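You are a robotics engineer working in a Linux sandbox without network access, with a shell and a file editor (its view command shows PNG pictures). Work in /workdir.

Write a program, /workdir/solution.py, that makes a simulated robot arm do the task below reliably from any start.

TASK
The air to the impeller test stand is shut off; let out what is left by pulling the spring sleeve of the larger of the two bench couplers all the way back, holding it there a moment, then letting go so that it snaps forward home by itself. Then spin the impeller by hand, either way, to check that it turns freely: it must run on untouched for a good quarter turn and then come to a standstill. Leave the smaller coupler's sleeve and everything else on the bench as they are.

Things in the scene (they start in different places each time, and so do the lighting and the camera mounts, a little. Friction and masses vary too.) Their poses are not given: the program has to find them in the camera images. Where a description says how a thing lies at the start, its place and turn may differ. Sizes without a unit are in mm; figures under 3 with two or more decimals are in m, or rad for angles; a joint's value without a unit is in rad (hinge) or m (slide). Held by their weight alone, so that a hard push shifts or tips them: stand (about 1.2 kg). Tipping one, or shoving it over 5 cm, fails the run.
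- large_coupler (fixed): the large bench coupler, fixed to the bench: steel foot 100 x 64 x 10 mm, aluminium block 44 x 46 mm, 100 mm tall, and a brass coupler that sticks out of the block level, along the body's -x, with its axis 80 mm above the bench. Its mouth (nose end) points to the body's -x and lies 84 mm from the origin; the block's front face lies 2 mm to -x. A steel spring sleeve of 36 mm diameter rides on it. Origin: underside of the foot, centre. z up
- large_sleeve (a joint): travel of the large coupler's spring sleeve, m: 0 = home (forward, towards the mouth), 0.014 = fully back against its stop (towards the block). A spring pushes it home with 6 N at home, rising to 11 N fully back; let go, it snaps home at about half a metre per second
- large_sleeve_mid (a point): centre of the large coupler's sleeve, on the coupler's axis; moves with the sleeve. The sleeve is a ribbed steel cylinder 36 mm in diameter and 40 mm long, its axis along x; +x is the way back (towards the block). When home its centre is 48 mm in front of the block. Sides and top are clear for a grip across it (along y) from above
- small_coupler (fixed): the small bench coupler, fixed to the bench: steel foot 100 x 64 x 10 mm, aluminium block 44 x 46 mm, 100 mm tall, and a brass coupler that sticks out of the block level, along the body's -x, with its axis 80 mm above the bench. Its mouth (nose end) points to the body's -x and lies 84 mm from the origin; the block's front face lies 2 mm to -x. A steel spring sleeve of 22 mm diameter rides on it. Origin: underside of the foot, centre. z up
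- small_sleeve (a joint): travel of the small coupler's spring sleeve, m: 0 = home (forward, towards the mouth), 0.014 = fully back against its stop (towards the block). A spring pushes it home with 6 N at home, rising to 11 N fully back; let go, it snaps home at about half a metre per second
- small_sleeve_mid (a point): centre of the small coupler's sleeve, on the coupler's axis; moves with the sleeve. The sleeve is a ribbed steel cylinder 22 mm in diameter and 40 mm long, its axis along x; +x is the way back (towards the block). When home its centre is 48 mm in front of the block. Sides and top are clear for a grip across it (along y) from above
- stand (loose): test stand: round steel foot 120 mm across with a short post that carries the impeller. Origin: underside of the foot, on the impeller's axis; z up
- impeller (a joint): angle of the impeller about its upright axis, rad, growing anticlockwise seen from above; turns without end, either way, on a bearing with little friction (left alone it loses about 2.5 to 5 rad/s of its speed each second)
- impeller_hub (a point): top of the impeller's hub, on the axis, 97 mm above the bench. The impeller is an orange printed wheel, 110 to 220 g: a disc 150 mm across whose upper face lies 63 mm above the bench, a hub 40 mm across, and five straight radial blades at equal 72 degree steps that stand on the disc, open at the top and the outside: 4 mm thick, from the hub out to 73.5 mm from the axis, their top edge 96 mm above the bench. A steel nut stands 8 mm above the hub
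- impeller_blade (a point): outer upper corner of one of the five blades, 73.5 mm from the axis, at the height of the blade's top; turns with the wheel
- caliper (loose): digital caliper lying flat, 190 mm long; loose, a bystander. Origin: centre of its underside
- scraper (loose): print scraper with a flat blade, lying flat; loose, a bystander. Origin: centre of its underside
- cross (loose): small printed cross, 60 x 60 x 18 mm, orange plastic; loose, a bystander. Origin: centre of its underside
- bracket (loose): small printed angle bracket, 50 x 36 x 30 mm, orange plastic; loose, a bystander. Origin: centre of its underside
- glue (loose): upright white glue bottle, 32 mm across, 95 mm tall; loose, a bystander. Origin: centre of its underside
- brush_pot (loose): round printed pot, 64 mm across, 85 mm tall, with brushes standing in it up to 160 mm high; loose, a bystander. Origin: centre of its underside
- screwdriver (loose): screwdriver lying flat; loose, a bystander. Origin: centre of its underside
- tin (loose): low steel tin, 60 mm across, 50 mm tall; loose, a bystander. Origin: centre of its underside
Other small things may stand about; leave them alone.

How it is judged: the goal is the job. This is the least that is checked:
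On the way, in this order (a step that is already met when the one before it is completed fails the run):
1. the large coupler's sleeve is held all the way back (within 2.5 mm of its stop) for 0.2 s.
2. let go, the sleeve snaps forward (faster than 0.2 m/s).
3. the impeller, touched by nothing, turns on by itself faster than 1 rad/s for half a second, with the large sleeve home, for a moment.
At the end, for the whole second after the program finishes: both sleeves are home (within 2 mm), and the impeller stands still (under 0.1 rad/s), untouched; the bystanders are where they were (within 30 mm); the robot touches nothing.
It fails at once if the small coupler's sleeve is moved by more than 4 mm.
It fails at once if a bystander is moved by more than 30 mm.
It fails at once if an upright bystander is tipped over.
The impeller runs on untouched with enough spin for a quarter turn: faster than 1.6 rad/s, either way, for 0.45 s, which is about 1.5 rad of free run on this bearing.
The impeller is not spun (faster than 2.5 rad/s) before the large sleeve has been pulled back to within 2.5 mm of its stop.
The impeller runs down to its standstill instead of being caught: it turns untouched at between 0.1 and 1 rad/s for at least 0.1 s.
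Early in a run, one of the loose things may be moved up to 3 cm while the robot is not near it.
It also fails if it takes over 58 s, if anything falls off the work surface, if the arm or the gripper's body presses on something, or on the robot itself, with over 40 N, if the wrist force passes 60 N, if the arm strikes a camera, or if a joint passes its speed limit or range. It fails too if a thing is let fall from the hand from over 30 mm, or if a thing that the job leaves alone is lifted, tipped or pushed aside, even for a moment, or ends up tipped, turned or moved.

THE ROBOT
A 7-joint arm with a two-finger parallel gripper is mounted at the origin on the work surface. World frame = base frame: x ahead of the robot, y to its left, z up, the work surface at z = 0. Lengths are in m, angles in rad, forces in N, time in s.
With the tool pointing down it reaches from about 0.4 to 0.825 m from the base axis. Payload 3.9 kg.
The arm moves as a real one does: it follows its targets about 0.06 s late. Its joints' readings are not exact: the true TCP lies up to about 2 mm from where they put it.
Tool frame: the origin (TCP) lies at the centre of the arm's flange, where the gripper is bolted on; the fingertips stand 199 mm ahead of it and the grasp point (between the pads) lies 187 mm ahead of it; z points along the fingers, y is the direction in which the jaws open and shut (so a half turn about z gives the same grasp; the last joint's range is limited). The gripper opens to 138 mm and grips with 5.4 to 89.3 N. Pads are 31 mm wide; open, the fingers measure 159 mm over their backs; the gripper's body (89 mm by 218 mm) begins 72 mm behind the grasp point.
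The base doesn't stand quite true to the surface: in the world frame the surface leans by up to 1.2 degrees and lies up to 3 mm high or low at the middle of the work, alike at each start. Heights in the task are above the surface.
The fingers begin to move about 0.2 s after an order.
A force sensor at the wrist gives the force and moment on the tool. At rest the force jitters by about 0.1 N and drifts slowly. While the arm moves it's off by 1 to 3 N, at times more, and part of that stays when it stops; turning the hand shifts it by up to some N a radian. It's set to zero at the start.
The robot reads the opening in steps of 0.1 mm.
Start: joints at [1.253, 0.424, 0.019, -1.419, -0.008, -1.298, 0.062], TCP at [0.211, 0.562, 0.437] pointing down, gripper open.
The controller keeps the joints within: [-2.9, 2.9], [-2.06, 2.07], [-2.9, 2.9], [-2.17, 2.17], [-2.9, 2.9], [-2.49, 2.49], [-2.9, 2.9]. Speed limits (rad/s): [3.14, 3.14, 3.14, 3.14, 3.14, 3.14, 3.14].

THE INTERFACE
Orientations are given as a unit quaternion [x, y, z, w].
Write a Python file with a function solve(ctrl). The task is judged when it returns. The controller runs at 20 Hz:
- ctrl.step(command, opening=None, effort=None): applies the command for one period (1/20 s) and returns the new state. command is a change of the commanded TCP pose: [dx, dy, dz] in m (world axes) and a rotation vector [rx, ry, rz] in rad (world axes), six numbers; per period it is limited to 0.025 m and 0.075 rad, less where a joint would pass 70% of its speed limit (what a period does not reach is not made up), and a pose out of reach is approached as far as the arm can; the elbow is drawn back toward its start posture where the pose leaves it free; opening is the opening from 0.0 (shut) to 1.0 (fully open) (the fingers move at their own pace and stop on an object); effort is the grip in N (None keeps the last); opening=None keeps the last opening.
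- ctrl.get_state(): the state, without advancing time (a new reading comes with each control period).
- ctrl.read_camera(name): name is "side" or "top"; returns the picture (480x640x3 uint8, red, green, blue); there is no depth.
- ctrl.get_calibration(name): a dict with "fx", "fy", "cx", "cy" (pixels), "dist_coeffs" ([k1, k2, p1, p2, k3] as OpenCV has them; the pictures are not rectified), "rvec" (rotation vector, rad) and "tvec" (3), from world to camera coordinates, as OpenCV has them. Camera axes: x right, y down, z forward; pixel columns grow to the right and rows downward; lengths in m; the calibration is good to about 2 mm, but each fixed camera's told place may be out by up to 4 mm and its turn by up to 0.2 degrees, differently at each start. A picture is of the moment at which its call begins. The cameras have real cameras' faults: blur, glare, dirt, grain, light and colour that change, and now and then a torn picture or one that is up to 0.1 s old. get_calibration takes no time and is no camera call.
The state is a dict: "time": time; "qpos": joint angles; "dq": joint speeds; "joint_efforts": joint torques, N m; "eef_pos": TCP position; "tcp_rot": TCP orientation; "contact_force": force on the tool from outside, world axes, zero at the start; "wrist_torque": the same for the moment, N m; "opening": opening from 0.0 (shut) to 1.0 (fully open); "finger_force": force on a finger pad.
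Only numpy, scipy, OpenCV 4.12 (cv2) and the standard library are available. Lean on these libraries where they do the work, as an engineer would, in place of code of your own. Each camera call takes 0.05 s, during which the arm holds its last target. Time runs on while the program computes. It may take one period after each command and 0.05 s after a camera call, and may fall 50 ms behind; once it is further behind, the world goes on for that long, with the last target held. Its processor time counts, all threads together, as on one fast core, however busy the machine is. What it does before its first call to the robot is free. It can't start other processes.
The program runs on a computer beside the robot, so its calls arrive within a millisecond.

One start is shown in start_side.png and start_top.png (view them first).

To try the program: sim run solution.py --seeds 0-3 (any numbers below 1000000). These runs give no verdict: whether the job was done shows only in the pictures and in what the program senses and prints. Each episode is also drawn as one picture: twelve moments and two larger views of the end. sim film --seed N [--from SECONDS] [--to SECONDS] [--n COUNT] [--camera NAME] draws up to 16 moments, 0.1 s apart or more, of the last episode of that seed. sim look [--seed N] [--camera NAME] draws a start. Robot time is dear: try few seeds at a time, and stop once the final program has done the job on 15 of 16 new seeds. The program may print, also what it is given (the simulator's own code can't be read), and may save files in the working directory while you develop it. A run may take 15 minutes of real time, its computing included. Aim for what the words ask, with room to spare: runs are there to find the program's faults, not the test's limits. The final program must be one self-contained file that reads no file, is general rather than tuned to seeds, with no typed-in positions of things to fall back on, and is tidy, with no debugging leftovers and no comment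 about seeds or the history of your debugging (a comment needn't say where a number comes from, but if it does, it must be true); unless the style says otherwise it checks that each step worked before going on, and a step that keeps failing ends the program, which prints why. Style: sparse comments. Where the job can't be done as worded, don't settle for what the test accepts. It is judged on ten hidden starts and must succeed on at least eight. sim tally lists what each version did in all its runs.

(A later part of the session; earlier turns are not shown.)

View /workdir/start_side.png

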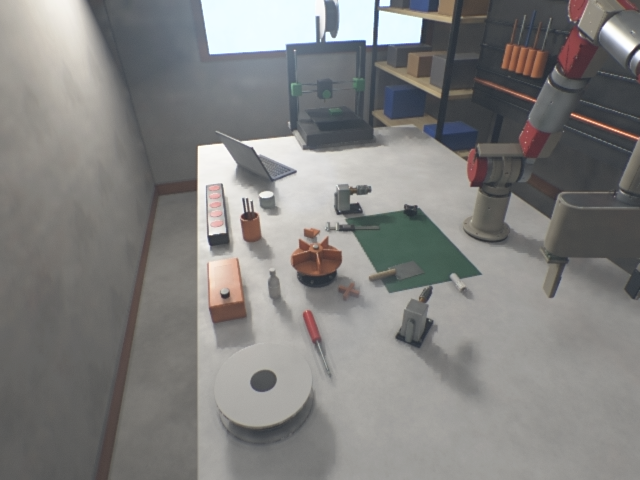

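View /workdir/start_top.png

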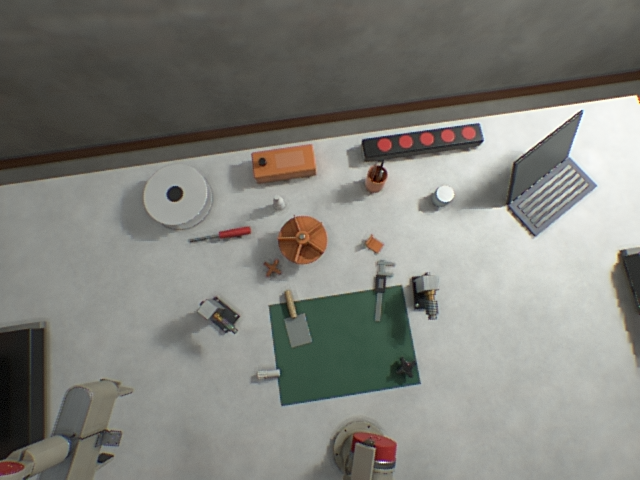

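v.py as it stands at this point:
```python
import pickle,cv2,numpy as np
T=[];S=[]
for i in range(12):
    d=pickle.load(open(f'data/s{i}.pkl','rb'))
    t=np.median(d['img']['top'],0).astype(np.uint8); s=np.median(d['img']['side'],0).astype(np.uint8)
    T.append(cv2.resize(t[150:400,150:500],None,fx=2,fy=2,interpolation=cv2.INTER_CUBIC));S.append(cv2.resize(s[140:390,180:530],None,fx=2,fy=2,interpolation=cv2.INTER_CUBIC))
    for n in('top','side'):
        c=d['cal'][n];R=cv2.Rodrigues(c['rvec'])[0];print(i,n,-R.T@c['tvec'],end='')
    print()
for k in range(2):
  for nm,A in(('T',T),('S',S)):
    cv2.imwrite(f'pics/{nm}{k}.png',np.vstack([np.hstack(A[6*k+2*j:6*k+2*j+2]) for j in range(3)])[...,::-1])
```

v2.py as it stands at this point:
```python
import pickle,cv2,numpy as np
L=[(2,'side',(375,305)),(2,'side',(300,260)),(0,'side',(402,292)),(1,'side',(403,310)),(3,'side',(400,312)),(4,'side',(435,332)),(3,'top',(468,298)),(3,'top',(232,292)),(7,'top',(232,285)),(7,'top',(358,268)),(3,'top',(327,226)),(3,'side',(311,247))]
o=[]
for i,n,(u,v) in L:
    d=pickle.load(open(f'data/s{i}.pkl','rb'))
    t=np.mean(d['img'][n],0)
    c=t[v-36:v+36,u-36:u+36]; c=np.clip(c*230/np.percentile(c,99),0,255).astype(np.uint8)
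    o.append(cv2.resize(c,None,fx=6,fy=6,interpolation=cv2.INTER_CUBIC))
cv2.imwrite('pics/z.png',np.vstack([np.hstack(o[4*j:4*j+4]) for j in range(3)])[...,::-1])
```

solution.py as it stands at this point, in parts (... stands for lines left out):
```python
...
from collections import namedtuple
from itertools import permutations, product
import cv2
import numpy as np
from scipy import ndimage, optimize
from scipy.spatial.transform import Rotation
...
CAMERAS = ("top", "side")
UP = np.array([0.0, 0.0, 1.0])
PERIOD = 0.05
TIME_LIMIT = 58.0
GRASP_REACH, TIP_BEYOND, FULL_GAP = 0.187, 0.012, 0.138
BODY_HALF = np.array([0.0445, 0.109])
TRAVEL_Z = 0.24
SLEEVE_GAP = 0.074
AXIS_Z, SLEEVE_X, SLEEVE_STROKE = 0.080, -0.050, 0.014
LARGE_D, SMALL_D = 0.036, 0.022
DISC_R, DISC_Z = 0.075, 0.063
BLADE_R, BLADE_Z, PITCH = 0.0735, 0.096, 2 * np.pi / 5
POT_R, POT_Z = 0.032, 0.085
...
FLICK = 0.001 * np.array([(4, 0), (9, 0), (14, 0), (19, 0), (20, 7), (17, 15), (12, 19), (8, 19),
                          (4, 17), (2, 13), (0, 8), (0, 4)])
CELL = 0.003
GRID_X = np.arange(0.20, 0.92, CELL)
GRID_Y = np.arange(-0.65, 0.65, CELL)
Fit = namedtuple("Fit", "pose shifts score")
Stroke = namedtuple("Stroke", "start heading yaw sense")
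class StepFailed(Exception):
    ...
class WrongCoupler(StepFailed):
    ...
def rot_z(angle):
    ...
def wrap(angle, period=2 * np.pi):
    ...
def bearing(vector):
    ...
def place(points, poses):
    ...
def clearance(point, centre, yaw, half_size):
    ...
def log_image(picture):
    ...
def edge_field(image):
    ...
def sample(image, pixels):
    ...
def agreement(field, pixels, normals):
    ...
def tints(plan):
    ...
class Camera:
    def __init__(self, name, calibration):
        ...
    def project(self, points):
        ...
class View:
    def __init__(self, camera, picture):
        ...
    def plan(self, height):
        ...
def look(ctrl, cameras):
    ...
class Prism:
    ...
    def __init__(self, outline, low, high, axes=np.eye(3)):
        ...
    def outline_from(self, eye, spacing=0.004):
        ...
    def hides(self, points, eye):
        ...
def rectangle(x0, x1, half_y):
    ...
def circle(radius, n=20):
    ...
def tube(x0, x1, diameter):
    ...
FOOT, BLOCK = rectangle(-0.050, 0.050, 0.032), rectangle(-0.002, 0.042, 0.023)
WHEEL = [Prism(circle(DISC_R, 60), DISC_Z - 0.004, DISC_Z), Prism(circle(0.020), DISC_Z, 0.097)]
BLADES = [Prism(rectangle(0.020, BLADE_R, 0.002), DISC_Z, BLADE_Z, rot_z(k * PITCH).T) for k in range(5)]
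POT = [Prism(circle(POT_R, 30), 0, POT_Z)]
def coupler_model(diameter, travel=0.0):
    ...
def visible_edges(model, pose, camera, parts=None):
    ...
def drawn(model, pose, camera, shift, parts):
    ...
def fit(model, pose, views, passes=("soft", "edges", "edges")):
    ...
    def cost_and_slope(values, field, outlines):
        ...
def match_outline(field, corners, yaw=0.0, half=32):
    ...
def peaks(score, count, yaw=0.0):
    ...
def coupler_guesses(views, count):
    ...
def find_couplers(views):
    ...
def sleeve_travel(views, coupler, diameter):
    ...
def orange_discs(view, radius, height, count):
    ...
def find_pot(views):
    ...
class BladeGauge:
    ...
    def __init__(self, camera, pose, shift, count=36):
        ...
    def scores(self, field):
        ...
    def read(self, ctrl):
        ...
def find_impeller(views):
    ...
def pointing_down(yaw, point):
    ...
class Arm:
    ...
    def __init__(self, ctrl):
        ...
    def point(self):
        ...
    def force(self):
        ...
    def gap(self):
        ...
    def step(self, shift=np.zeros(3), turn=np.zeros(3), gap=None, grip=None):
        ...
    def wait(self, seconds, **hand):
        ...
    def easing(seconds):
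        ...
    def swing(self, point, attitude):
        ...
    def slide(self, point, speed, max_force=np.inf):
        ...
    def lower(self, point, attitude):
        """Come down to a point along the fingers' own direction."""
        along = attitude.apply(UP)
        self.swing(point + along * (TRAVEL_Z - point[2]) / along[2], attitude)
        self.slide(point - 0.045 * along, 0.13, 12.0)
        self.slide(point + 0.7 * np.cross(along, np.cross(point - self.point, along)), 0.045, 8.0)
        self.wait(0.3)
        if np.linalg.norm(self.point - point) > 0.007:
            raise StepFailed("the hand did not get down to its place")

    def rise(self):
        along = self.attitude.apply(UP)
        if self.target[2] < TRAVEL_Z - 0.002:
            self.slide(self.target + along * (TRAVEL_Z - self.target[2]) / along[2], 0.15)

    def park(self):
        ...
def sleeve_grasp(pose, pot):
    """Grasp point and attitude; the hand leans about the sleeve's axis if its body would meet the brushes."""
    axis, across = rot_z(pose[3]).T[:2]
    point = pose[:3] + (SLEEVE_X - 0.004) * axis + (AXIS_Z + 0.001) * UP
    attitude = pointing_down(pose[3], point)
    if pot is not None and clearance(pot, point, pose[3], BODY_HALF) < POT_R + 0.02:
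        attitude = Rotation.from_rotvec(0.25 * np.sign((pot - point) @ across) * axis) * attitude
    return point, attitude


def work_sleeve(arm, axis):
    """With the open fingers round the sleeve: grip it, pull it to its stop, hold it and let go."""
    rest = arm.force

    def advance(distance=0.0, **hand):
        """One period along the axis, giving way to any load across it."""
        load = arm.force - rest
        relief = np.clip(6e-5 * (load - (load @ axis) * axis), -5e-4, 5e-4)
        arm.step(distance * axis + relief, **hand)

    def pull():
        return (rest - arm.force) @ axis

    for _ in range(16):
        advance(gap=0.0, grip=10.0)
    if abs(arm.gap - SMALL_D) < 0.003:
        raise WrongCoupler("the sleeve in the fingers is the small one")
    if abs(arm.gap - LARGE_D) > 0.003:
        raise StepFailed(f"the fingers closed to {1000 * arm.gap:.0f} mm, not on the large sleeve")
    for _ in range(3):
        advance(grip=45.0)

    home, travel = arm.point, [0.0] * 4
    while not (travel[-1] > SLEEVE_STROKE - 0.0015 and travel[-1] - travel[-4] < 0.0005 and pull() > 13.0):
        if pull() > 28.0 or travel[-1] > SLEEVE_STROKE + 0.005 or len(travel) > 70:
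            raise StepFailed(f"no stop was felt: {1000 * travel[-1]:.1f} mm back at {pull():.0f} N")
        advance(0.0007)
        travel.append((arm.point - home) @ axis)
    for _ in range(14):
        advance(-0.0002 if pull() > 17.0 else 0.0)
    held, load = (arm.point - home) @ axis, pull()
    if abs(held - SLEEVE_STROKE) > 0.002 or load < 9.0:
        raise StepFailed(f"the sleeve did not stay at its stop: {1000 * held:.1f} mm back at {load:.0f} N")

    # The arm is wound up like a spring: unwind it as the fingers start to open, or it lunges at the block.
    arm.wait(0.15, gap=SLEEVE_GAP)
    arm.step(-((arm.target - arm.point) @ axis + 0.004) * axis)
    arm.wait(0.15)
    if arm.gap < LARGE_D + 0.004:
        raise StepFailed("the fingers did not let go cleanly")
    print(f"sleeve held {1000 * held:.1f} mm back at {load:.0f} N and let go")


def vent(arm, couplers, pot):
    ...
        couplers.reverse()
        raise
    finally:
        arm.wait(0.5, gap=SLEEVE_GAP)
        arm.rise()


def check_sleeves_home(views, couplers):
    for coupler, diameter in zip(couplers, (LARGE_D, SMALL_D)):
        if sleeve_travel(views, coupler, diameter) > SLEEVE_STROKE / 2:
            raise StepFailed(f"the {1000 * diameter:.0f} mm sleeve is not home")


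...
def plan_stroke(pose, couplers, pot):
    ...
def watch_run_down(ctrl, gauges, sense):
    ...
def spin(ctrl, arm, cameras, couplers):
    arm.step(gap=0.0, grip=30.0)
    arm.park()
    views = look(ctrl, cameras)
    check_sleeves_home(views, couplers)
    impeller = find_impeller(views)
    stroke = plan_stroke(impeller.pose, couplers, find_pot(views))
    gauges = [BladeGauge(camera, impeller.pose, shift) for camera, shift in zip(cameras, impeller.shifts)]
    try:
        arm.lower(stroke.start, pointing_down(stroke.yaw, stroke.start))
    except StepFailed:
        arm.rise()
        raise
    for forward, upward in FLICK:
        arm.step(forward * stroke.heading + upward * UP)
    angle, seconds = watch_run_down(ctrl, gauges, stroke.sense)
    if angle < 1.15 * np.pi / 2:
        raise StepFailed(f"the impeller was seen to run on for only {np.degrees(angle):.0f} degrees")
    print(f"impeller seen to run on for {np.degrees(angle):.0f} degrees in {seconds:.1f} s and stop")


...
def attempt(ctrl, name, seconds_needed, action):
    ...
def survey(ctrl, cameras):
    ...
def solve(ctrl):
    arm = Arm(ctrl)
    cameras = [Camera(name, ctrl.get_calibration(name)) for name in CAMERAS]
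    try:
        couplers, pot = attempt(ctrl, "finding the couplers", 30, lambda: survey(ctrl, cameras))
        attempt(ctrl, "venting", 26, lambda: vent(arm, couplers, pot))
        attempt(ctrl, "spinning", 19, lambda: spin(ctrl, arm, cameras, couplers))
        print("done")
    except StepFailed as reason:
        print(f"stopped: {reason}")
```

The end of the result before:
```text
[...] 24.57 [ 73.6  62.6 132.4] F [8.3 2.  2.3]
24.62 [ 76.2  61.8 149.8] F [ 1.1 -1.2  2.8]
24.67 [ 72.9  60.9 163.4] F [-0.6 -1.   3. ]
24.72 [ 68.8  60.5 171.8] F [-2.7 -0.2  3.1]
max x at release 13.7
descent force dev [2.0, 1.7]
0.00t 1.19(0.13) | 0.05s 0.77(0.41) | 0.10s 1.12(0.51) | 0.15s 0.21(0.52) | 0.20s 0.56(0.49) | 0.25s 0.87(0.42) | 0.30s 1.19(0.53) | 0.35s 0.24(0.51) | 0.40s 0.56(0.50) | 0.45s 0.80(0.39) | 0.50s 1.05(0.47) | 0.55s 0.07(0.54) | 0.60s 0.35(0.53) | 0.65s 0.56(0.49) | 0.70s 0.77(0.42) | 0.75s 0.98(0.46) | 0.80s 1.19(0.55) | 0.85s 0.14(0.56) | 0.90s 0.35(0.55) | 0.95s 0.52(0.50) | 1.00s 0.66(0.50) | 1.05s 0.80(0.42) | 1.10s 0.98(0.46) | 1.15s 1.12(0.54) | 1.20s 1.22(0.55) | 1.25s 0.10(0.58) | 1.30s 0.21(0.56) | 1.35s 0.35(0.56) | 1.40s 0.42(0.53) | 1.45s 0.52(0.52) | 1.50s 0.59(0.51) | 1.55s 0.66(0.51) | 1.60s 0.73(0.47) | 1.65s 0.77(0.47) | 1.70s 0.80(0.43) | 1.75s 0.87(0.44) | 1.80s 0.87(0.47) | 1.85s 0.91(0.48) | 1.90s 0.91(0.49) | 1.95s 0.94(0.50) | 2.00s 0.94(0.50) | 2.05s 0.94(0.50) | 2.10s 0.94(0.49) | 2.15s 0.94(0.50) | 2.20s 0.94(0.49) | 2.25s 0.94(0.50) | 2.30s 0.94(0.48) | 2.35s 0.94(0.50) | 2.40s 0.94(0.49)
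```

```bash
cd /workdir; python3 - <<'E'
s=open('solution.py').read()
s=s.replace('''        self.slide(point + 0.7 * np.cross(along, np.cross(point - self.point, along)), 0.045, 8.0)
''','''        sideways_miss = np.cross(along, np.cross(point - self.point, along))
        self.slide(point + 0.7 * sideways_miss, 0.045, 8.0)
''')
s=s.replace("BODY_HALF) < POT_R + 0.02:","BODY_HALF) < POT_R + 0.04:")
s=s.replace('"spinning", 19','"spinning", 20').replace('"venting", 26','"venting", 32').replace('"finding the couplers", 30','"finding the couplers", 36')
open('solution.py','w').write(s)
E
cat > t3.py <<'E'
import pickle,glob
from solution import *
np.set_printoptions(suppress=True,precision=2,linewidth=200)
def sc(views,c,D):
    ms=[coupler_model(D,t) for t in np.linspace(0,.014,5)]
    return np.array([sum(agreement(v.edges,*drawn(m,c.pose,v.camera,s,m[:1])) for v,s in zip(views,c.shifts)) for m in ms])
for i in range(12):
    d=pickle.load(open(f'data/s{i}.pkl','rb'))
    V=[View(Camera(n,d['cal'][n]),np.median(d['img'][n],0)) for n in CAMERAS]
    C=find_couplers(V); c=C[0]; p=c.pose.copy(); p[:3]-=rot_z(p[3])[:,0]*.014
    print(i,sc(V,C[0],LARGE_D),sc(V,C[1],SMALL_D),'as if back:',sc(V,c._replace(pose=p),LARGE_D))
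E
OMP_NUM_THREADS=1 python3 t3.py
cat > force.py <<'E'

_fc=find_couplers
def find_couplers(v): return _fc(v)[::-1]
_sg=sleeve_grasp
def sleeve_grasp(pose,pot): return _sg(pose,pose[:3]+rot_z(pose[3])@[0,0.15*np.sign(pose[3]),0])
E
cat solution.py force.py tail.py > dev.py; sim run dev.py --seeds 20-21
```

```text
0 [0.47 0.3  0.15 0.24 0.17] [0.4  0.29 0.12 0.09 0.1 ] as if back: [0.25 0.07 0.22 0.38 0.47]
1 [0.51 0.45 0.38 0.25 0.16] [0.64 0.44 0.36 0.4  0.47] as if back: [0.28 0.22 0.21 0.23 0.48]
2 [0.78 0.42 0.18 0.12 0.2 ] [0.4  0.25 0.17 0.12 0.08] as if back: [0.4  0.17 0.22 0.4  0.78]
3 [ 0.65  0.37  0.03 -0.02 -0.05] [0.95 0.51 0.31 0.25 0.24] as if back: [0.16 0.03 0.07 0.38 0.65]
4 [ 0.44  0.19 -0.04 -0.04 -0.08] [0.94 0.75 0.48 0.39 0.4 ] as if back: [ 0.04 -0.09 -0.03  0.19  0.44]
5 [ 0.37  0.01 -0.15 -0.22 -0.13] [0.43 0.26 0.18 0.17 0.21] as if back: [ 0.16 -0.06 -0.09  0.05  0.37]
6 [ 0.52  0.18 -0.08 -0.07 -0.  ] [0.62 0.43 0.23 0.2  0.29] as if back: [0.17 0.01 0.11 0.3  0.52]
7 [0.61 0.37 0.03 0.13 0.1 ] [0.43 0.28 0.13 0.16 0.23] as if back: [ 0.1  -0.04  0.09  0.38  0.61]
8 [0.69 0.35 0.1  0.12 0.08] [0.61 0.52 0.3  0.26 0.24] as if back: [0.69 0.57 0.56 0.64 0.69]
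9 [0.65 0.41 0.1  0.08 0.21] [0.64 0.56 0.38 0.29 0.33] as if back: [0.34 0.25 0.29 0.4  0.66]
10 [ 0.55  0.14 -0.18 -0.1  -0.07] [0.44 0.35 0.23 0.16 0.23] as if back: [0.31 0.07 0.08 0.3  0.55]
11 [ 0.33  0.09  0.03 -0.   -0.03] [0.39 0.28 0.16 0.17 0.05] as if back: [-0.03 -0.01  0.13  0.19  0.33]
seed 20: ran (39.62 s, 2.82 s of it while the program computed)
  peaks (forces smoothed over 0.04 s; joint_speed as a share of its limit): {'wrist_N': 14.8, 'joint_speed': 0.37}
  printed:
    venting failed: the sleeve in the fingers is the small one
    sleeve held 14.0 mm back at 12 N and let go
    impeller seen to run on for 354 degrees in 1.9 s and stop
    done
    stand [[599.0, 186.4, -1.3], [599.2, 186.3, -1.7]]
seed 21: ran (37.11 s, 2.96 s of it while the program computed)
  peaks (forces smoothed over 0.04 s; joint_speed as a share of its limit): {'wrist_N': 15.07, 'joint_speed': 0.35}
  printed:
    venting failed: the sleeve in the fingers is the small one
    sleeve held 14.1 mm back at 14 N and let go
    impeller seen to run on for 298 degrees in 1.8 s and stop
    done
    stand [[409.8, 202.0, 1.0], [410.1, 201.7, 1.4]]
seed 20 drawn, picture: /workdir/pics/film_21_20.png
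seed 21 drawn, picture: /workdir/pics/film_21_21.png
2 run
```

View /workdir/pics/film_21_20.png

```bash
cd /workdir; python3 - <<'E'
from solution import *
for sg in(1,-1):
    pose=np.array([.6,0,0,.3]); pot=pose[:3]+rot_z(.3)@[0,.15*sg,0]
    p,a=sleeve_grasp(pose,pot)
    ends=[p+a.apply([0,k*.109,-.072]) for k in(1,-1)]
    print([(round(np.linalg.norm((e-pot)[:2]),3),round(e[2],3)) for e in ends])
E
python3 an.py 2 v | grep -v '|' | awk 'NR%2==0' | cut -c1-120
```

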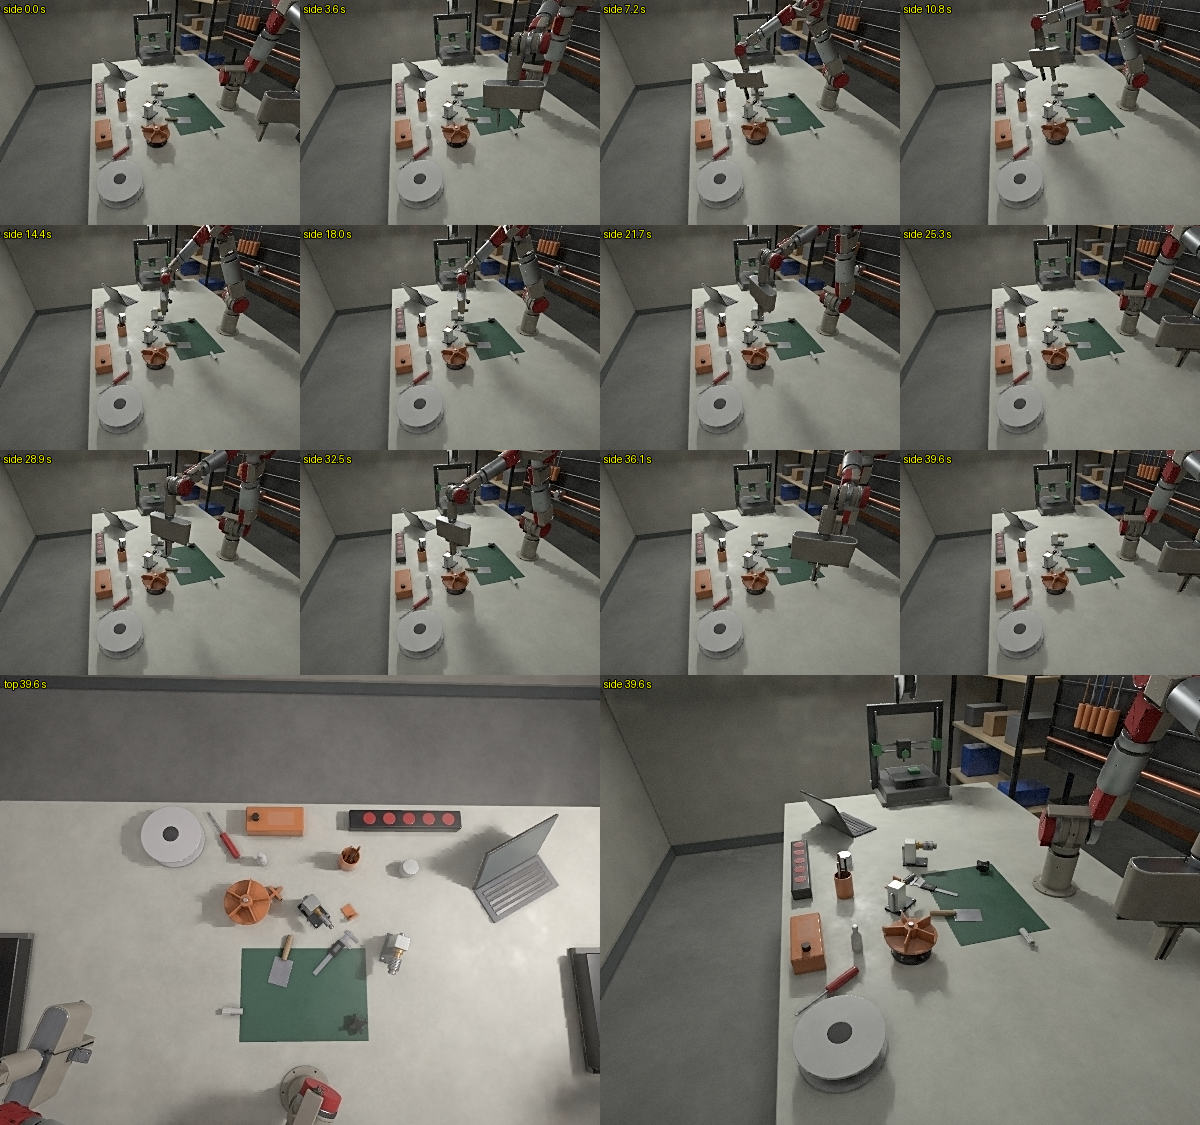

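```text
[(np.float64(0.279), np.float64(0.124)), (np.float64(0.082), np.float64(0.178))]
[(np.float64(0.082), np.float64(0.178)), (np.float64(0.279), np.float64(0.124))]
8.37 [-5.9  2.4  0.4] [-3.1  0.6  1.1] F [ 0.1 -0.3  0. ] gap 74.1
8.77 [-5.9  1.7  0.2] [-3.3 -5.3  2.4] F [ 0.8 -7.1  6.5] gap 21.9
9.07 [-5.9  0.1  1.6] [-3.3 -5.4  2.3] F [ 0.2 -3.1  9.2] gap 21.9
9.27 [-5.9  0.1  1.6] [-4.9 -1.2  0.5] F [-0.7  0.2 -0.2] gap 38.8
9.47 [-5.9  0.1  1.6] [-3.5  1.1  0.3] F [-0.2  0.2 -0.2] gap 72.8
14.57 [126.2 206.    1.1] [129.1 203.1   2.2] F [ 0.2 -0.3  0.1] gap 57.1
14.97 [126.2 205.    1.8] [129.3 200.1   2.8] F [ 0.2 -2.3  3.5] gap 36.0
15.37 [127.7 203.8   3.7] [129.3 200.1   2.8] F [ 0.8 -2.2  6.4] gap 35.8
15.77 [133.4 203.    4.9] [129.4 200.1   3.1] F [ -1.4  -3.  -10.1] gap 35.8
16.17 [139.1 202.6   2.5] [135.  200.5   3. ] F [-7.9 -1.6 -0.4] gap 35.8
16.57 [144.7 202.7   2.4] [139.8 201.    3. ] F [-9.8 -1.7  1. ] gap 35.8
16.97 [150.3 202.9   2.8] [143.4 201.3   3. ] F [-13.   -2.    2.2] gap 35.8
17.37 [151.7 202.8   3.8] [143.4 201.3   3. ] F [-14.3  -2.    1.7] gap 35.8
17.77 [151.7 202.5   4.3] [143.4 201.3   3. ] F [-13.9  -2.    1.2] gap 35.8
17.87 [151.7 202.5   4.3] [143.4 201.3   3. ] F [-13.9  -2.    1.3] gap 35.8
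17.97 [139.4 201.5   4.3] [146.1 203.5   2.9] F [ 3.2 -1.  -1.6] gap 41.7
18.07 [139.4 201.5   4.3] [145.1 209.5   3.7] F [ 3.   0.6 -1.2] gap 64.8
18.27 [139.4 201.5   4.3] [143.6 203.9   3.7] F [ 0.  -0.2 -0.1] gap 73.9
18.47 [139.4 201.5   4.3] [143.5 197.2   4.9] F [0.1 0.5 0.1] gap 74.1
max x at release 146.1
===== logs/1799219283973.pkl
8.44 [-4.2  2.9  1.8] [-3.3 -0.6  0.9] F [ 0.3 -0.3  0. ] gap 44.5
8.84 [-4.2  4.4  4.1] [-4.2  5.1  1.6] F [-2.4  1.4  2.6] gap 22.2
9.04 [-4.2  4.7  4.6] [-4.2  5.1  1.8] F [-1.8  3.4 -4.5] gap 22.0
9.24 [-4.2  4.7  4.6] [-2.3 -0.2  3.7] F [-1.1  1.7 -0.3] gap 51.6
14.84 [-250.1  -66.9    1.8] [-250.1  -70.1    2.6] F [ 0.6 -0.9 -0. ] gap 74.1
15.24 [-250.6  -67.2    1. ] [-247.5  -68.3    1.7] F [-2.7 -3.1 -3. ] gap 36.2
15.64 [-249.2  -66.4    1.2] [-247.6  -68.4    1.7] F [5.3 2.7 2. ] gap 35.8
16.04 [-244.8  -69.5    2.3] [-247.6  -68.4    1.7] F [1.5 2.7 0.5] gap 35.8
16.44 [-240.9  -73.8    2.8] [-246.1  -70.9    1.7] F [-1.   6.6  0.8] gap 35.8
16.84 [-237.2  -78.     3.1] [-244.1  -74.5    1.8] F [-1.5  7.8  0.5] gap 35.8
17.24 [-233.2  -82.3    3.5] [-242.1  -78.1    1.8] F [-1.7  9.2  0.7] gap 35.8
17.64 [-229.3  -86.4    4. ] [-240.6  -80.6    1.8] F [-2.9 12.7  2.4] gap 35.8
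18.04 [-227.5  -86.2    5. ] [-240.6  -80.5    1.8] F [-4.4 11.   0.8] gap 35.8
18.39 [-227.2  -86.1    5.3] [-240.6  -80.5    1.8] F [-5.6  9.8  1. ] gap 35.8
18.49 [-227.2  -86.1    5.3] [-240.6  -80.5    1.8] F [-5.7 10.   1.8] gap 35.8
18.59 [-234.8  -72.6    5.3] [-237.9  -80.5    2.8] F [ 2.5 -0.9 -2.7] gap 41.7
18.69 [-234.8  -72.6    5.3] [-232.9  -77.3    4.1] F [-0.2 -0.8 -0.9] gap 64.8
18.84 [-234.8  -72.6    5.3] [-234.1  -78.6    4.8] F [ 0.7 -0.5 -0.4] gap 73.7
19.04 [-234.8  -72.6    5.3] [-236.7  -77.7    5.8] F [ 1.  -1.  -0.2] gap 74.1
max x at release -1.0
```

```bash
cd /workdir; python3 - <<'E'
s=open('solution.py').read()
a=s.index("        self.slide(point - 0.045 * along"); b=s.index("    def rise")
s=s[:a]+'''        try:
            self.slide(point - 0.045 * along, 0.13, 12.0)
            sideways_miss = np.cross(along, np.cross(point - self.point, along))
            self.slide(point + 0.7 * sideways_miss, 0.045, 8.0)
            self.wait(0.3)
            if np.linalg.norm(self.point - point) > 0.007:
                raise StepFailed("the hand did not get down to its place")
        except StepFailed:
            self.rise()
            raise

'''+s[b:]
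s=s.replace('''def work_sleeve(arm, axis):
    """With the open fingers round the sleeve: grip it, pull it to its stop, hold it and let go."""''','''def hold_sleeve_back(arm, axis):
    """With the open fingers round the sleeve: grip it, pull it to its stop and hold it there."""''')
a=s.index("\n    # The arm is wound up"); b=s.index("def check_sleeves_home")
s=s[:a]+'''    print(f"sleeve held {1000 * held:.1f} mm back at {load:.0f} N")


def let_go(arm, axis):
    """Open the hand; returns whether the fingers came clear of the sleeve at once."""
    arm.wait(0.2, gap=SLEEVE_GAP)
    # The arm is wound up like a spring: unwind it as the fingers part, or it lunges at the block.
    arm.step(-((arm.target - arm.point) @ axis + 0.004) * axis)
    arm.wait(0.15)
    clear = arm.gap > LARGE_D + 0.004
    arm.wait(0.5)
    return clear


def vent(arm, couplers, pot):
    pose = couplers[0].pose
    axis = rot_z(pose[3])[:, 0]
    arm.step(gap=SLEEVE_GAP, grip=20.0)
    arm.lower(*sleeve_grasp(pose, pot))
    try:
        hold_sleeve_back(arm, axis)
    except WrongCoupler:
        couplers.reverse()
        raise
    finally:
        clear = let_go(arm, axis)
        arm.rise()
    if not clear:
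        raise StepFailed("the fingers did not let go cleanly")


'''+s[b:]
s=s.replace("arm.wait(0.2, gap=SLEEVE_GAP)","arm.wait(0.15, gap=SLEEVE_GAP)")
s=s.replace('''    try:
        arm.lower(stroke.start, pointing_down(stroke.yaw, stroke.start))
    except StepFailed:
        arm.rise()
        raise
''','''    arm.lower(stroke.start, pointing_down(stroke.yaw, stroke.start))
''')
open('solution.py','w').write(s)
E
sed -n '/the sleeve$/,$p' solution.py | head -110; sim run solution.py --seeds 100-107
```

```text
# ---------------------------------------------------------------- the sleeve

def sleeve_grasp(pose, pot):
    """Grasp point and attitude; the hand leans about the sleeve's axis if its body would meet the brushes."""
    axis, across = rot_z(pose[3]).T[:2]
    point = pose[:3] + (SLEEVE_X - 0.004) * axis + (AXIS_Z + 0.001) * UP
    attitude = pointing_down(pose[3], point)
    if pot is not None and clearance(pot, point, pose[3], BODY_HALF) < POT_R + 0.04:
        attitude = Rotation.from_rotvec(0.25 * np.sign((pot - point) @ across) * axis) * attitude
    return point, attitude


def hold_sleeve_back(arm, axis):
    """With the open fingers round the sleeve: grip it, pull it to its stop and hold it there."""
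    rest = arm.force

    def advance(distance=0.0, **hand):
        """One period along the axis, giving way to any load across it."""
        load = arm.force - rest
        relief = np.clip(6e-5 * (load - (load @ axis) * axis), -5e-4, 5e-4)
        arm.step(distance * axis + relief, **hand)

    def pull():
        return (rest - arm.force) @ axis

    for _ in range(16):
        advance(gap=0.0, grip=10.0)
    if abs(arm.gap - SMALL_D) < 0.003:
        raise WrongCoupler("the sleeve in the fingers is the small one")
    if abs(arm.gap - LARGE_D) > 0.003:
        raise StepFailed(f"the fingers closed to {1000 * arm.gap:.0f} mm, not on the large sleeve")
    for _ in range(3):
        advance(grip=45.0)

    home, travel = arm.point, [0.0] * 4
    while not (travel[-1] > SLEEVE_STROKE - 0.0015 and travel[-1] - travel[-4] < 0.0005 and pull() > 13.0):
        if pull() > 28.0 or travel[-1] > SLEEVE_STROKE + 0.005 or len(travel) > 70:
            raise StepFailed(f"no stop was felt: {1000 * travel[-1]:.1f} mm back at {pull():.0f} N")
        advance(0.0007)
        travel.append((arm.point - home) @ axis)
    for _ in range(14):
        advance(-0.0002 if pull() > 17.0 else 0.0)
    held, load = (arm.point - home) @ axis, pull()
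    if abs(held - SLEEVE_STROKE) > 0.002 or load < 9.0:
        raise StepFailed(f"the sleeve did not stay at its stop: {1000 * held:.1f} mm back at {load:.0f} N")
    print(f"sleeve held {1000 * held:.1f} mm back at {load:.0f} N")


def let_go(arm, axis):
    """Open the hand; returns whether the fingers came clear of the sleeve at once."""
    arm.wait(0.15, gap=SLEEVE_GAP)
    # The arm is wound up like a spring: unwind it as the fingers part, or it lunges at the block.
    arm.step(-((arm.target - arm.point) @ axis + 0.004) * axis)
    arm.wait(0.15)
    clear = arm.gap > LARGE_D + 0.004
    arm.wait(0.5)
    return clear


def vent(arm, couplers, pot):
    pose = couplers[0].pose
    axis = rot_z(pose[3])[:, 0]
    arm.step(gap=SLEEVE_GAP, grip=20.0)
    arm.lower(*sleeve_grasp(pose, pot))
    try:
        hold_sleeve_back(arm, axis)
    except WrongCoupler:
        couplers.reverse()
        raise
    finally:
        clear = let_go(arm, axis)
        arm.rise()
    if not clear:
        raise StepFailed("the fingers did not let go cleanly")


def check_sleeves_home(views, couplers):
    for coupler, diameter in zip(couplers, (LARGE_D, SMALL_D)):
        if sleeve_travel(views, coupler, diameter) > SLEEVE_STROKE / 2:
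            raise StepFailed(f"the {1000 * diameter:.0f} mm sleeve is not home")


# ---------------------------------------------------------------- the impeller

def plan_stroke(pose, couplers, pot):
    """Of each blade pushed either way, the stroke that is easiest to reach and clearest of the neighbours."""
    options = []
    for blade, sense in product(pose[3] + PITCH * np.arange(5), (1, -1)):
        outward, ahead = rot_z(blade + 0.3 * sense).T[:2]
        heading, yaw = sense * ahead, bearing(outward)
        start = pose[:3] + 0.058 * outward - 0.044 * heading + (DISC_Z + 0.017 + TIP_BEYOND) * UP
        path = start + np.linspace(0, 0.1, 4)[:, None] * heading
        # Heading for -y keeps the hand out of the side camera's way.
        cost = np.abs(np.hypot(path[:, 0], path[:, 1]) - 0.55).max() + 0.02 * heading[1]
        for coupler in couplers:
            middle = place(np.array([[-0.015, 0.0, 0.0]]), coupler.pose)[0, 0]
            cost += 5 * max(0, 0.05 - min(clearance(p, middle, coupler.pose[3], (0.07, 0.023)) for p in path))
        if pot is not None:
            cost += 5 * max(0, POT_R + 0.03 - min(clearance(pot, p, yaw, BODY_HALF) for p in path))
        options.append((cost, Stroke(start, heading, yaw, sense)))
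    return min(options, key=lambda option: option[0])[1]


def watch_run_down(ctrl, gauges, sense):
    """Follow the blades until they stand still; returns the angle and the time they were seen to run."""
    began = ctrl.get_state()["time"]
    gauge = max(gauges, key=lambda g: g.read(ctrl)[1])
    times, angles = [], []
    while (now := ctrl.get_state()["time"] - began) < 7.0:
        angle, clarity = gauge.read(ctrl)
seed 100: ran (27.73 s, 2.73 s of it while the program computed)
  peaks (forces smoothed over 0.04 s; joint_speed as a share of its limit): {'wrist_N': 15.29, 'joint_speed': 0.31}
  printed:
    sleeve held 13.9 mm back at 14 N
    impeller seen to run on for 276 degrees in 1.4 s and stop
    done
seed 101: ran (28.49 s, 2.44 s of it while the program computed)
  peaks (forces smoothed over 0.04 s; joint_speed as a share of its limit): {'wrist_N': 15.23, 'joint_speed': 0.3}
  printed:
    sleeve held 14.1 mm back at 14 N
    impeller seen to run on for 196 degrees in 1.2 s and stop
    done
seed 102: ran (28.71 s, 2.71 s of it while the program computed)
  peaks (forces smoothed over 0.04 s; joint_speed as a share of its limit): {'wrist_N': 17.61, 'joint_speed': 0.36}
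  printed:
    sleeve held 14.3 mm back at 16 N
    impeller seen to run on for 434 degrees in 2.0 s and stop
    done
seed 103: ran (27.95 s, 2.55 s of it while the program computed)
  peaks (forces smoothed over 0.04 s; joint_speed as a share of its limit): {'wrist_N': 16.14, 'joint_speed': 0.38}
  printed:
    sleeve held 14.3 mm back at 15 N
    impeller seen to run on for 564 degrees in 2.3 s and stop
    done
seed 104: ran (26.82 s, 2.37 s of it while the program computed)
  peaks (forces smoothed over 0.04 s; joint_speed as a share of its limit): {'wrist_N': 15.18, 'joint_speed': 0.37}
  printed:
    sleeve held 14.1 mm back at 14 N
    impeller seen to run on for 498 degrees in 2.1 s and stop
    done
seed 105: ran (26.87 s, 2.47 s of it while the program computed)
  peaks (forces smoothed over 0.04 s; joint_speed as a share of its limit): {'wrist_N': 15.61, 'joint_speed': 0.33}
  printed:
    sleeve held 14.2 mm back at 15 N
    impeller seen to run on for 256 degrees in 1.4 s and stop
    done
seed 106: ran (28.08 s, 2.43 s of it while the program computed)
  peaks (forces smoothed over 0.04 s; joint_speed as a share of its limit): {'wrist_N': 15.34, 'joint_speed': 0.31}
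  printed:
    sleeve held 14.0 mm back at 14 N
    impeller seen to run on for 384 degrees in 2.0 s and stop
    done
seed 107: ran (28.95 s, 2.4 s of it while the program computed)
  peaks (forces smoothed over 0.04 s; joint_speed as a share of its limit): {'wrist_N': 16.21, 'joint_speed': 0.33}
  printed:
    sleeve held 14.1 mm back at 16 N
    impeller seen to run on for 266 degrees in 1.3 s and stop
    done
seed 100 drawn, picture: /workdir/pics/film_29_100.png
seed 101 drawn, picture: /workdir/pics/film_29_101.png
seed 102 drawn, picture: /workdir/pics/film_29_102.png
seed 103 drawn, picture: /workdir/pics/film_29_103.png
seed 104 drawn, picture: /workdir/pics/film_29_104.png
seed 105 drawn, picture: /workdir/pics/film_29_105.png
seed 106 drawn, picture: /workdir/pics/film_29_106.png
seed 107 drawn, picture: /workdir/pics/film_29_107.png
8 run
```

```bash
cd /workdir; sim run solution.py --seeds 108-115 | grep -v drawn; for s in 100 101; do sim film --seed $s --camera top --n 2; done; python3 -c "
import cv2,glob
for f in sorted(glob.glob('pics/part*')): print(f,cv2.imread(f).shape)"
```

```text
seed 108: ran (29.42 s, 2.47 s of it while the program computed)
  peaks (forces smoothed over 0.04 s; joint_speed as a share of its limit): {'wrist_N': 15.21, 'joint_speed': 0.33}
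  printed:
    sleeve held 14.0 mm back at 14 N
    impeller seen to run on for 276 degrees in 1.3 s and stop
    done
seed 109: ran (27.72 s, 2.38 s of it while the program computed)
  peaks (forces smoothed over 0.04 s; joint_speed as a share of its limit): {'wrist_N': 14.78, 'joint_speed': 0.34}
  printed:
    sleeve held 13.9 mm back at 13 N
    impeller seen to run on for 194 degrees in 1.2 s and stop
    done
seed 110: ran (25.29 s, 2.39 s of it while the program computed)
  peaks (forces smoothed over 0.04 s; joint_speed as a share of its limit): {'wrist_N': 14.52, 'joint_speed': 0.37}
  printed:
    sleeve held 14.1 mm back at 14 N
    impeller seen to run on for 286 degrees in 1.6 s and stop
    done
seed 111: ran (26.97 s, 2.32 s of it while the program computed)
  peaks (forces smoothed over 0.04 s; joint_speed as a share of its limit): {'wrist_N': 15.6, 'joint_speed': 0.34}
  printed:
    sleeve held 13.9 mm back at 15 N
    impeller seen to run on for 248 degrees in 1.3 s and stop
    done
seed 112: ran (27.47 s, 2.47 s of it while the program computed)
  peaks (forces smoothed over 0.04 s; joint_speed as a share of its limit): {'wrist_N': 14.42, 'joint_speed': 0.31}
  printed:
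    sleeve held 14.1 mm back at 14 N
    impeller seen to run on for 382 degrees in 1.8 s and stop
    done
seed 113: ran (27.32 s, 2.38 s of it while the program computed)
  peaks (forces smoothed over 0.04 s; joint_speed as a share of its limit): {'wrist_N': 15.62, 'joint_speed': 0.29}
  printed:
    sleeve held 14.1 mm back at 14 N
    impeller seen to run on for 340 degrees in 1.8 s and stop
    done
seed 114: ran (25.83 s, 2.23 s of it while the program computed)
  peaks (forces smoothed over 0.04 s; joint_speed as a share of its limit): {'wrist_N': 14.74, 'joint_speed': 0.33}
  printed:
    sleeve held 14.1 mm back at 14 N
    impeller seen to run on for 380 degrees in 1.8 s and stop
    done
seed 115: ran (25.82 s, 2.37 s of it while the program computed)
  peaks (forces smoothed over 0.04 s; joint_speed as a share of its limit): {'wrist_N': 15.77, 'joint_speed': 0.39}
  printed:
    sleeve held 14.1 mm back at 14 N
    impeller seen to run on for 278 degrees in 1.4 s and stop
    done
8 run
picture: /workdir/pics/part_2_100.png
picture: /workdir/pics/part_3_101.png
pics/part_0_0.png (900, 1200, 3)
pics/part_1_0.png (600, 1200, 3)
pics/part_2_100.png (450, 1200, 3)
pics/part_3_101.png (450, 1200, 3)
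```

```bash
cd /workdir; cat > df.py <<'E'
import cv2,subprocess,numpy as np
o=[]
for s in range(100,116):
    p=subprocess.run(f'sim film --seed {s} --camera top --n 2',shell=True,capture_output=True,text=True).stdout.split()[-1]
    im=cv2.imread(p); a,b=im[:,:600],im[:,600:]
    ga,gb=[cv2.cvtColor(x,cv2.COLOR_BGR2GRAY).astype(float) for x in(a,b)]; gb*=np.median(ga)/np.median(gb)
    c=np.clip(np.dstack([gb,gb,ga])*170/np.median(ga[150:350,150:450]),0,255).astype(np.uint8)[130:370,130:490]
    c=cv2.resize(c,None,fx=1.25,fy=1.25,interpolation=cv2.INTER_CUBIC); cv2.putText(c,str(s),(5,20),0,.6,(0,255,255),2); o.append(c)
cv2.imwrite('pics/z.png',np.vstack([np.hstack(o[4*k:4*k+4]) for k in range(4)]))
E
python3 df.py; sim tally
```

View /workdir/pics/z.png

```text
version 1, collect.py: 12 runs, on seeds 0-11; peak wrist force 0 N, highest fall 0 mm, largest shift of a thing to be left alone 0 mm
version 2, exp.py: 1 runs, on seeds 0; peak wrist force 29 N, highest fall 0 mm, largest shift of a thing to be left alone 0 mm
version 3, dev.py: 3 runs, on seeds 0-2; peak wrist force 16 N, highest fall 0 mm, largest shift of a thing to be left alone 0 mm
version 4, dev.py: 3 runs, on seeds 9-11; peak wrist force 16 N, highest fall 0 mm, largest shift of a thing to be left alone 0 mm
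version 5, dev.py: 2 runs, on seeds 20-21; peak wrist force 15 N, highest fall 0 mm, largest shift of a thing to be left alone 0 mm
version 6, solution.py as it stands: 16 runs, on seeds 100-115; peak wrist force 18 N, highest fall 0 mm, largest shift of a thing to be left alone 0 mm
```

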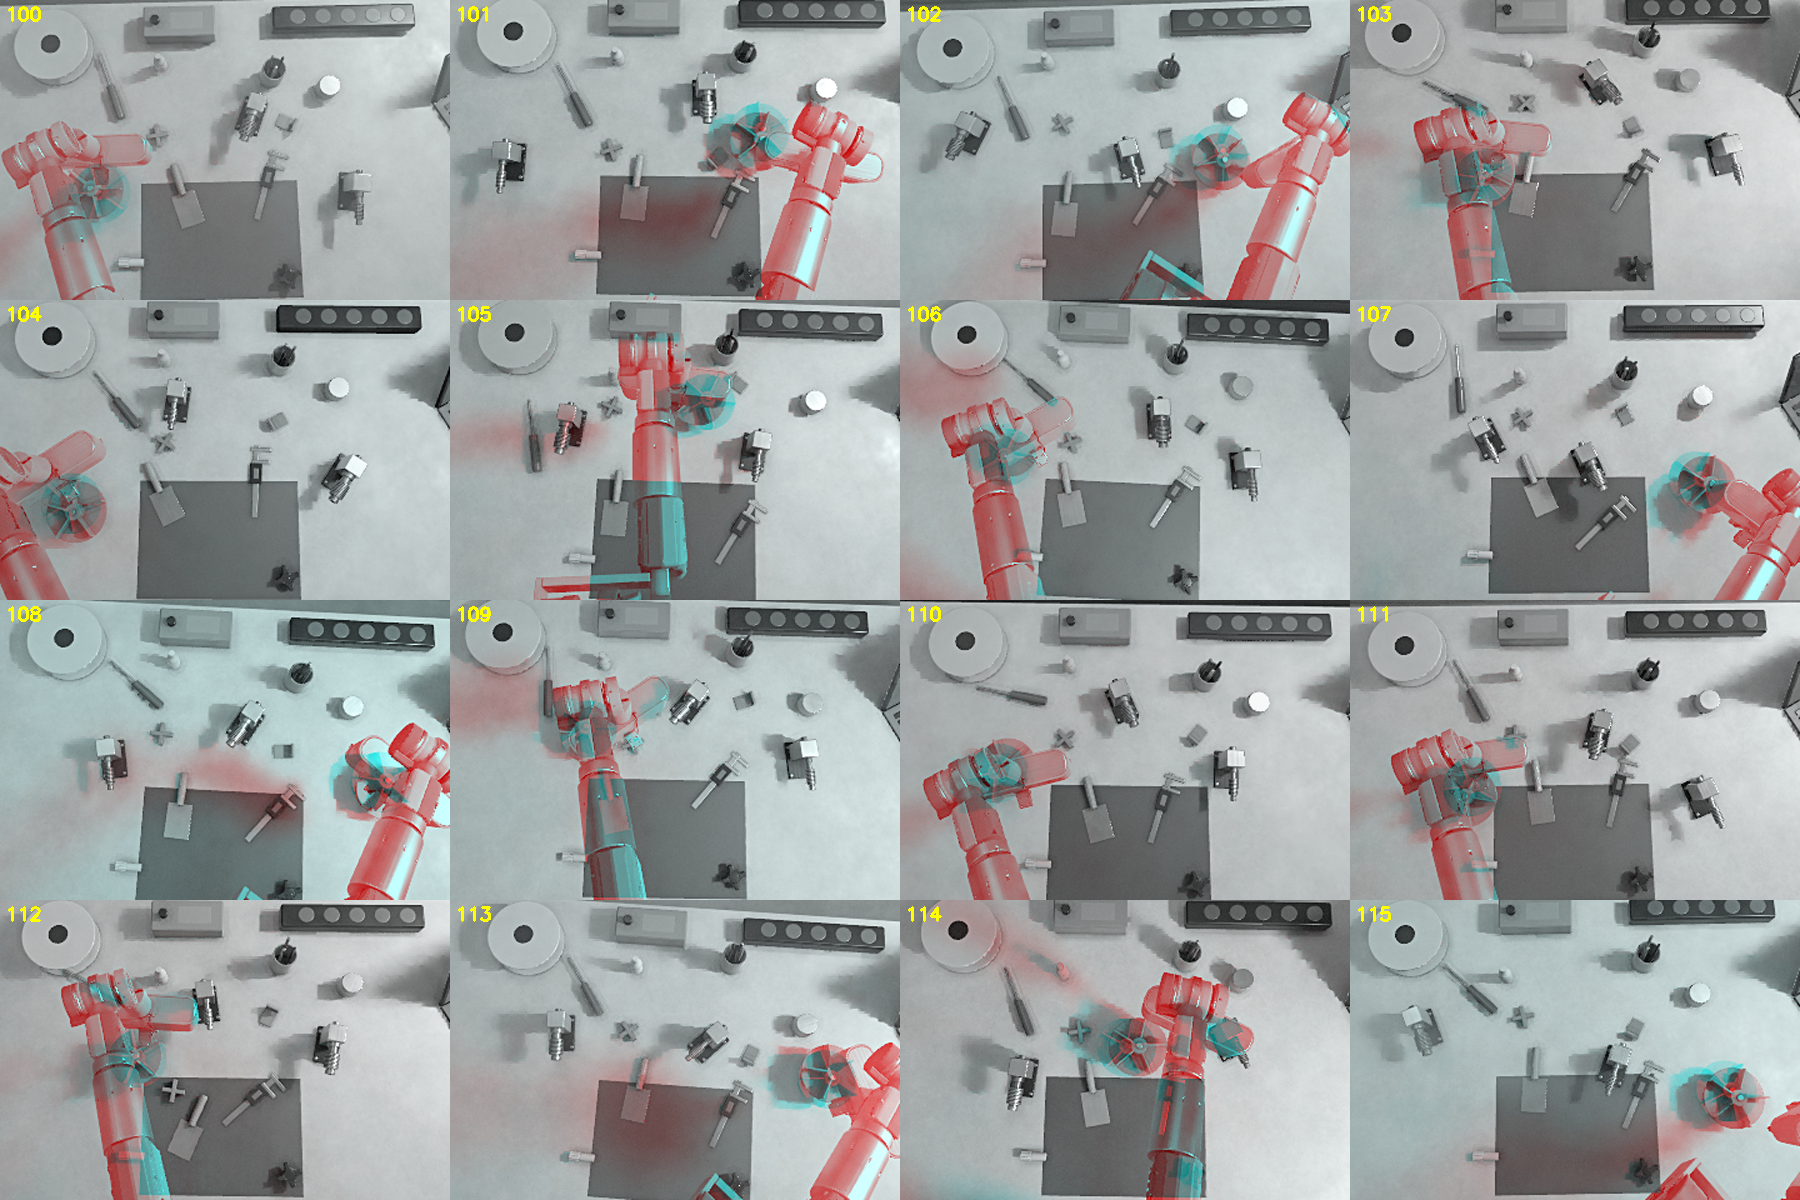

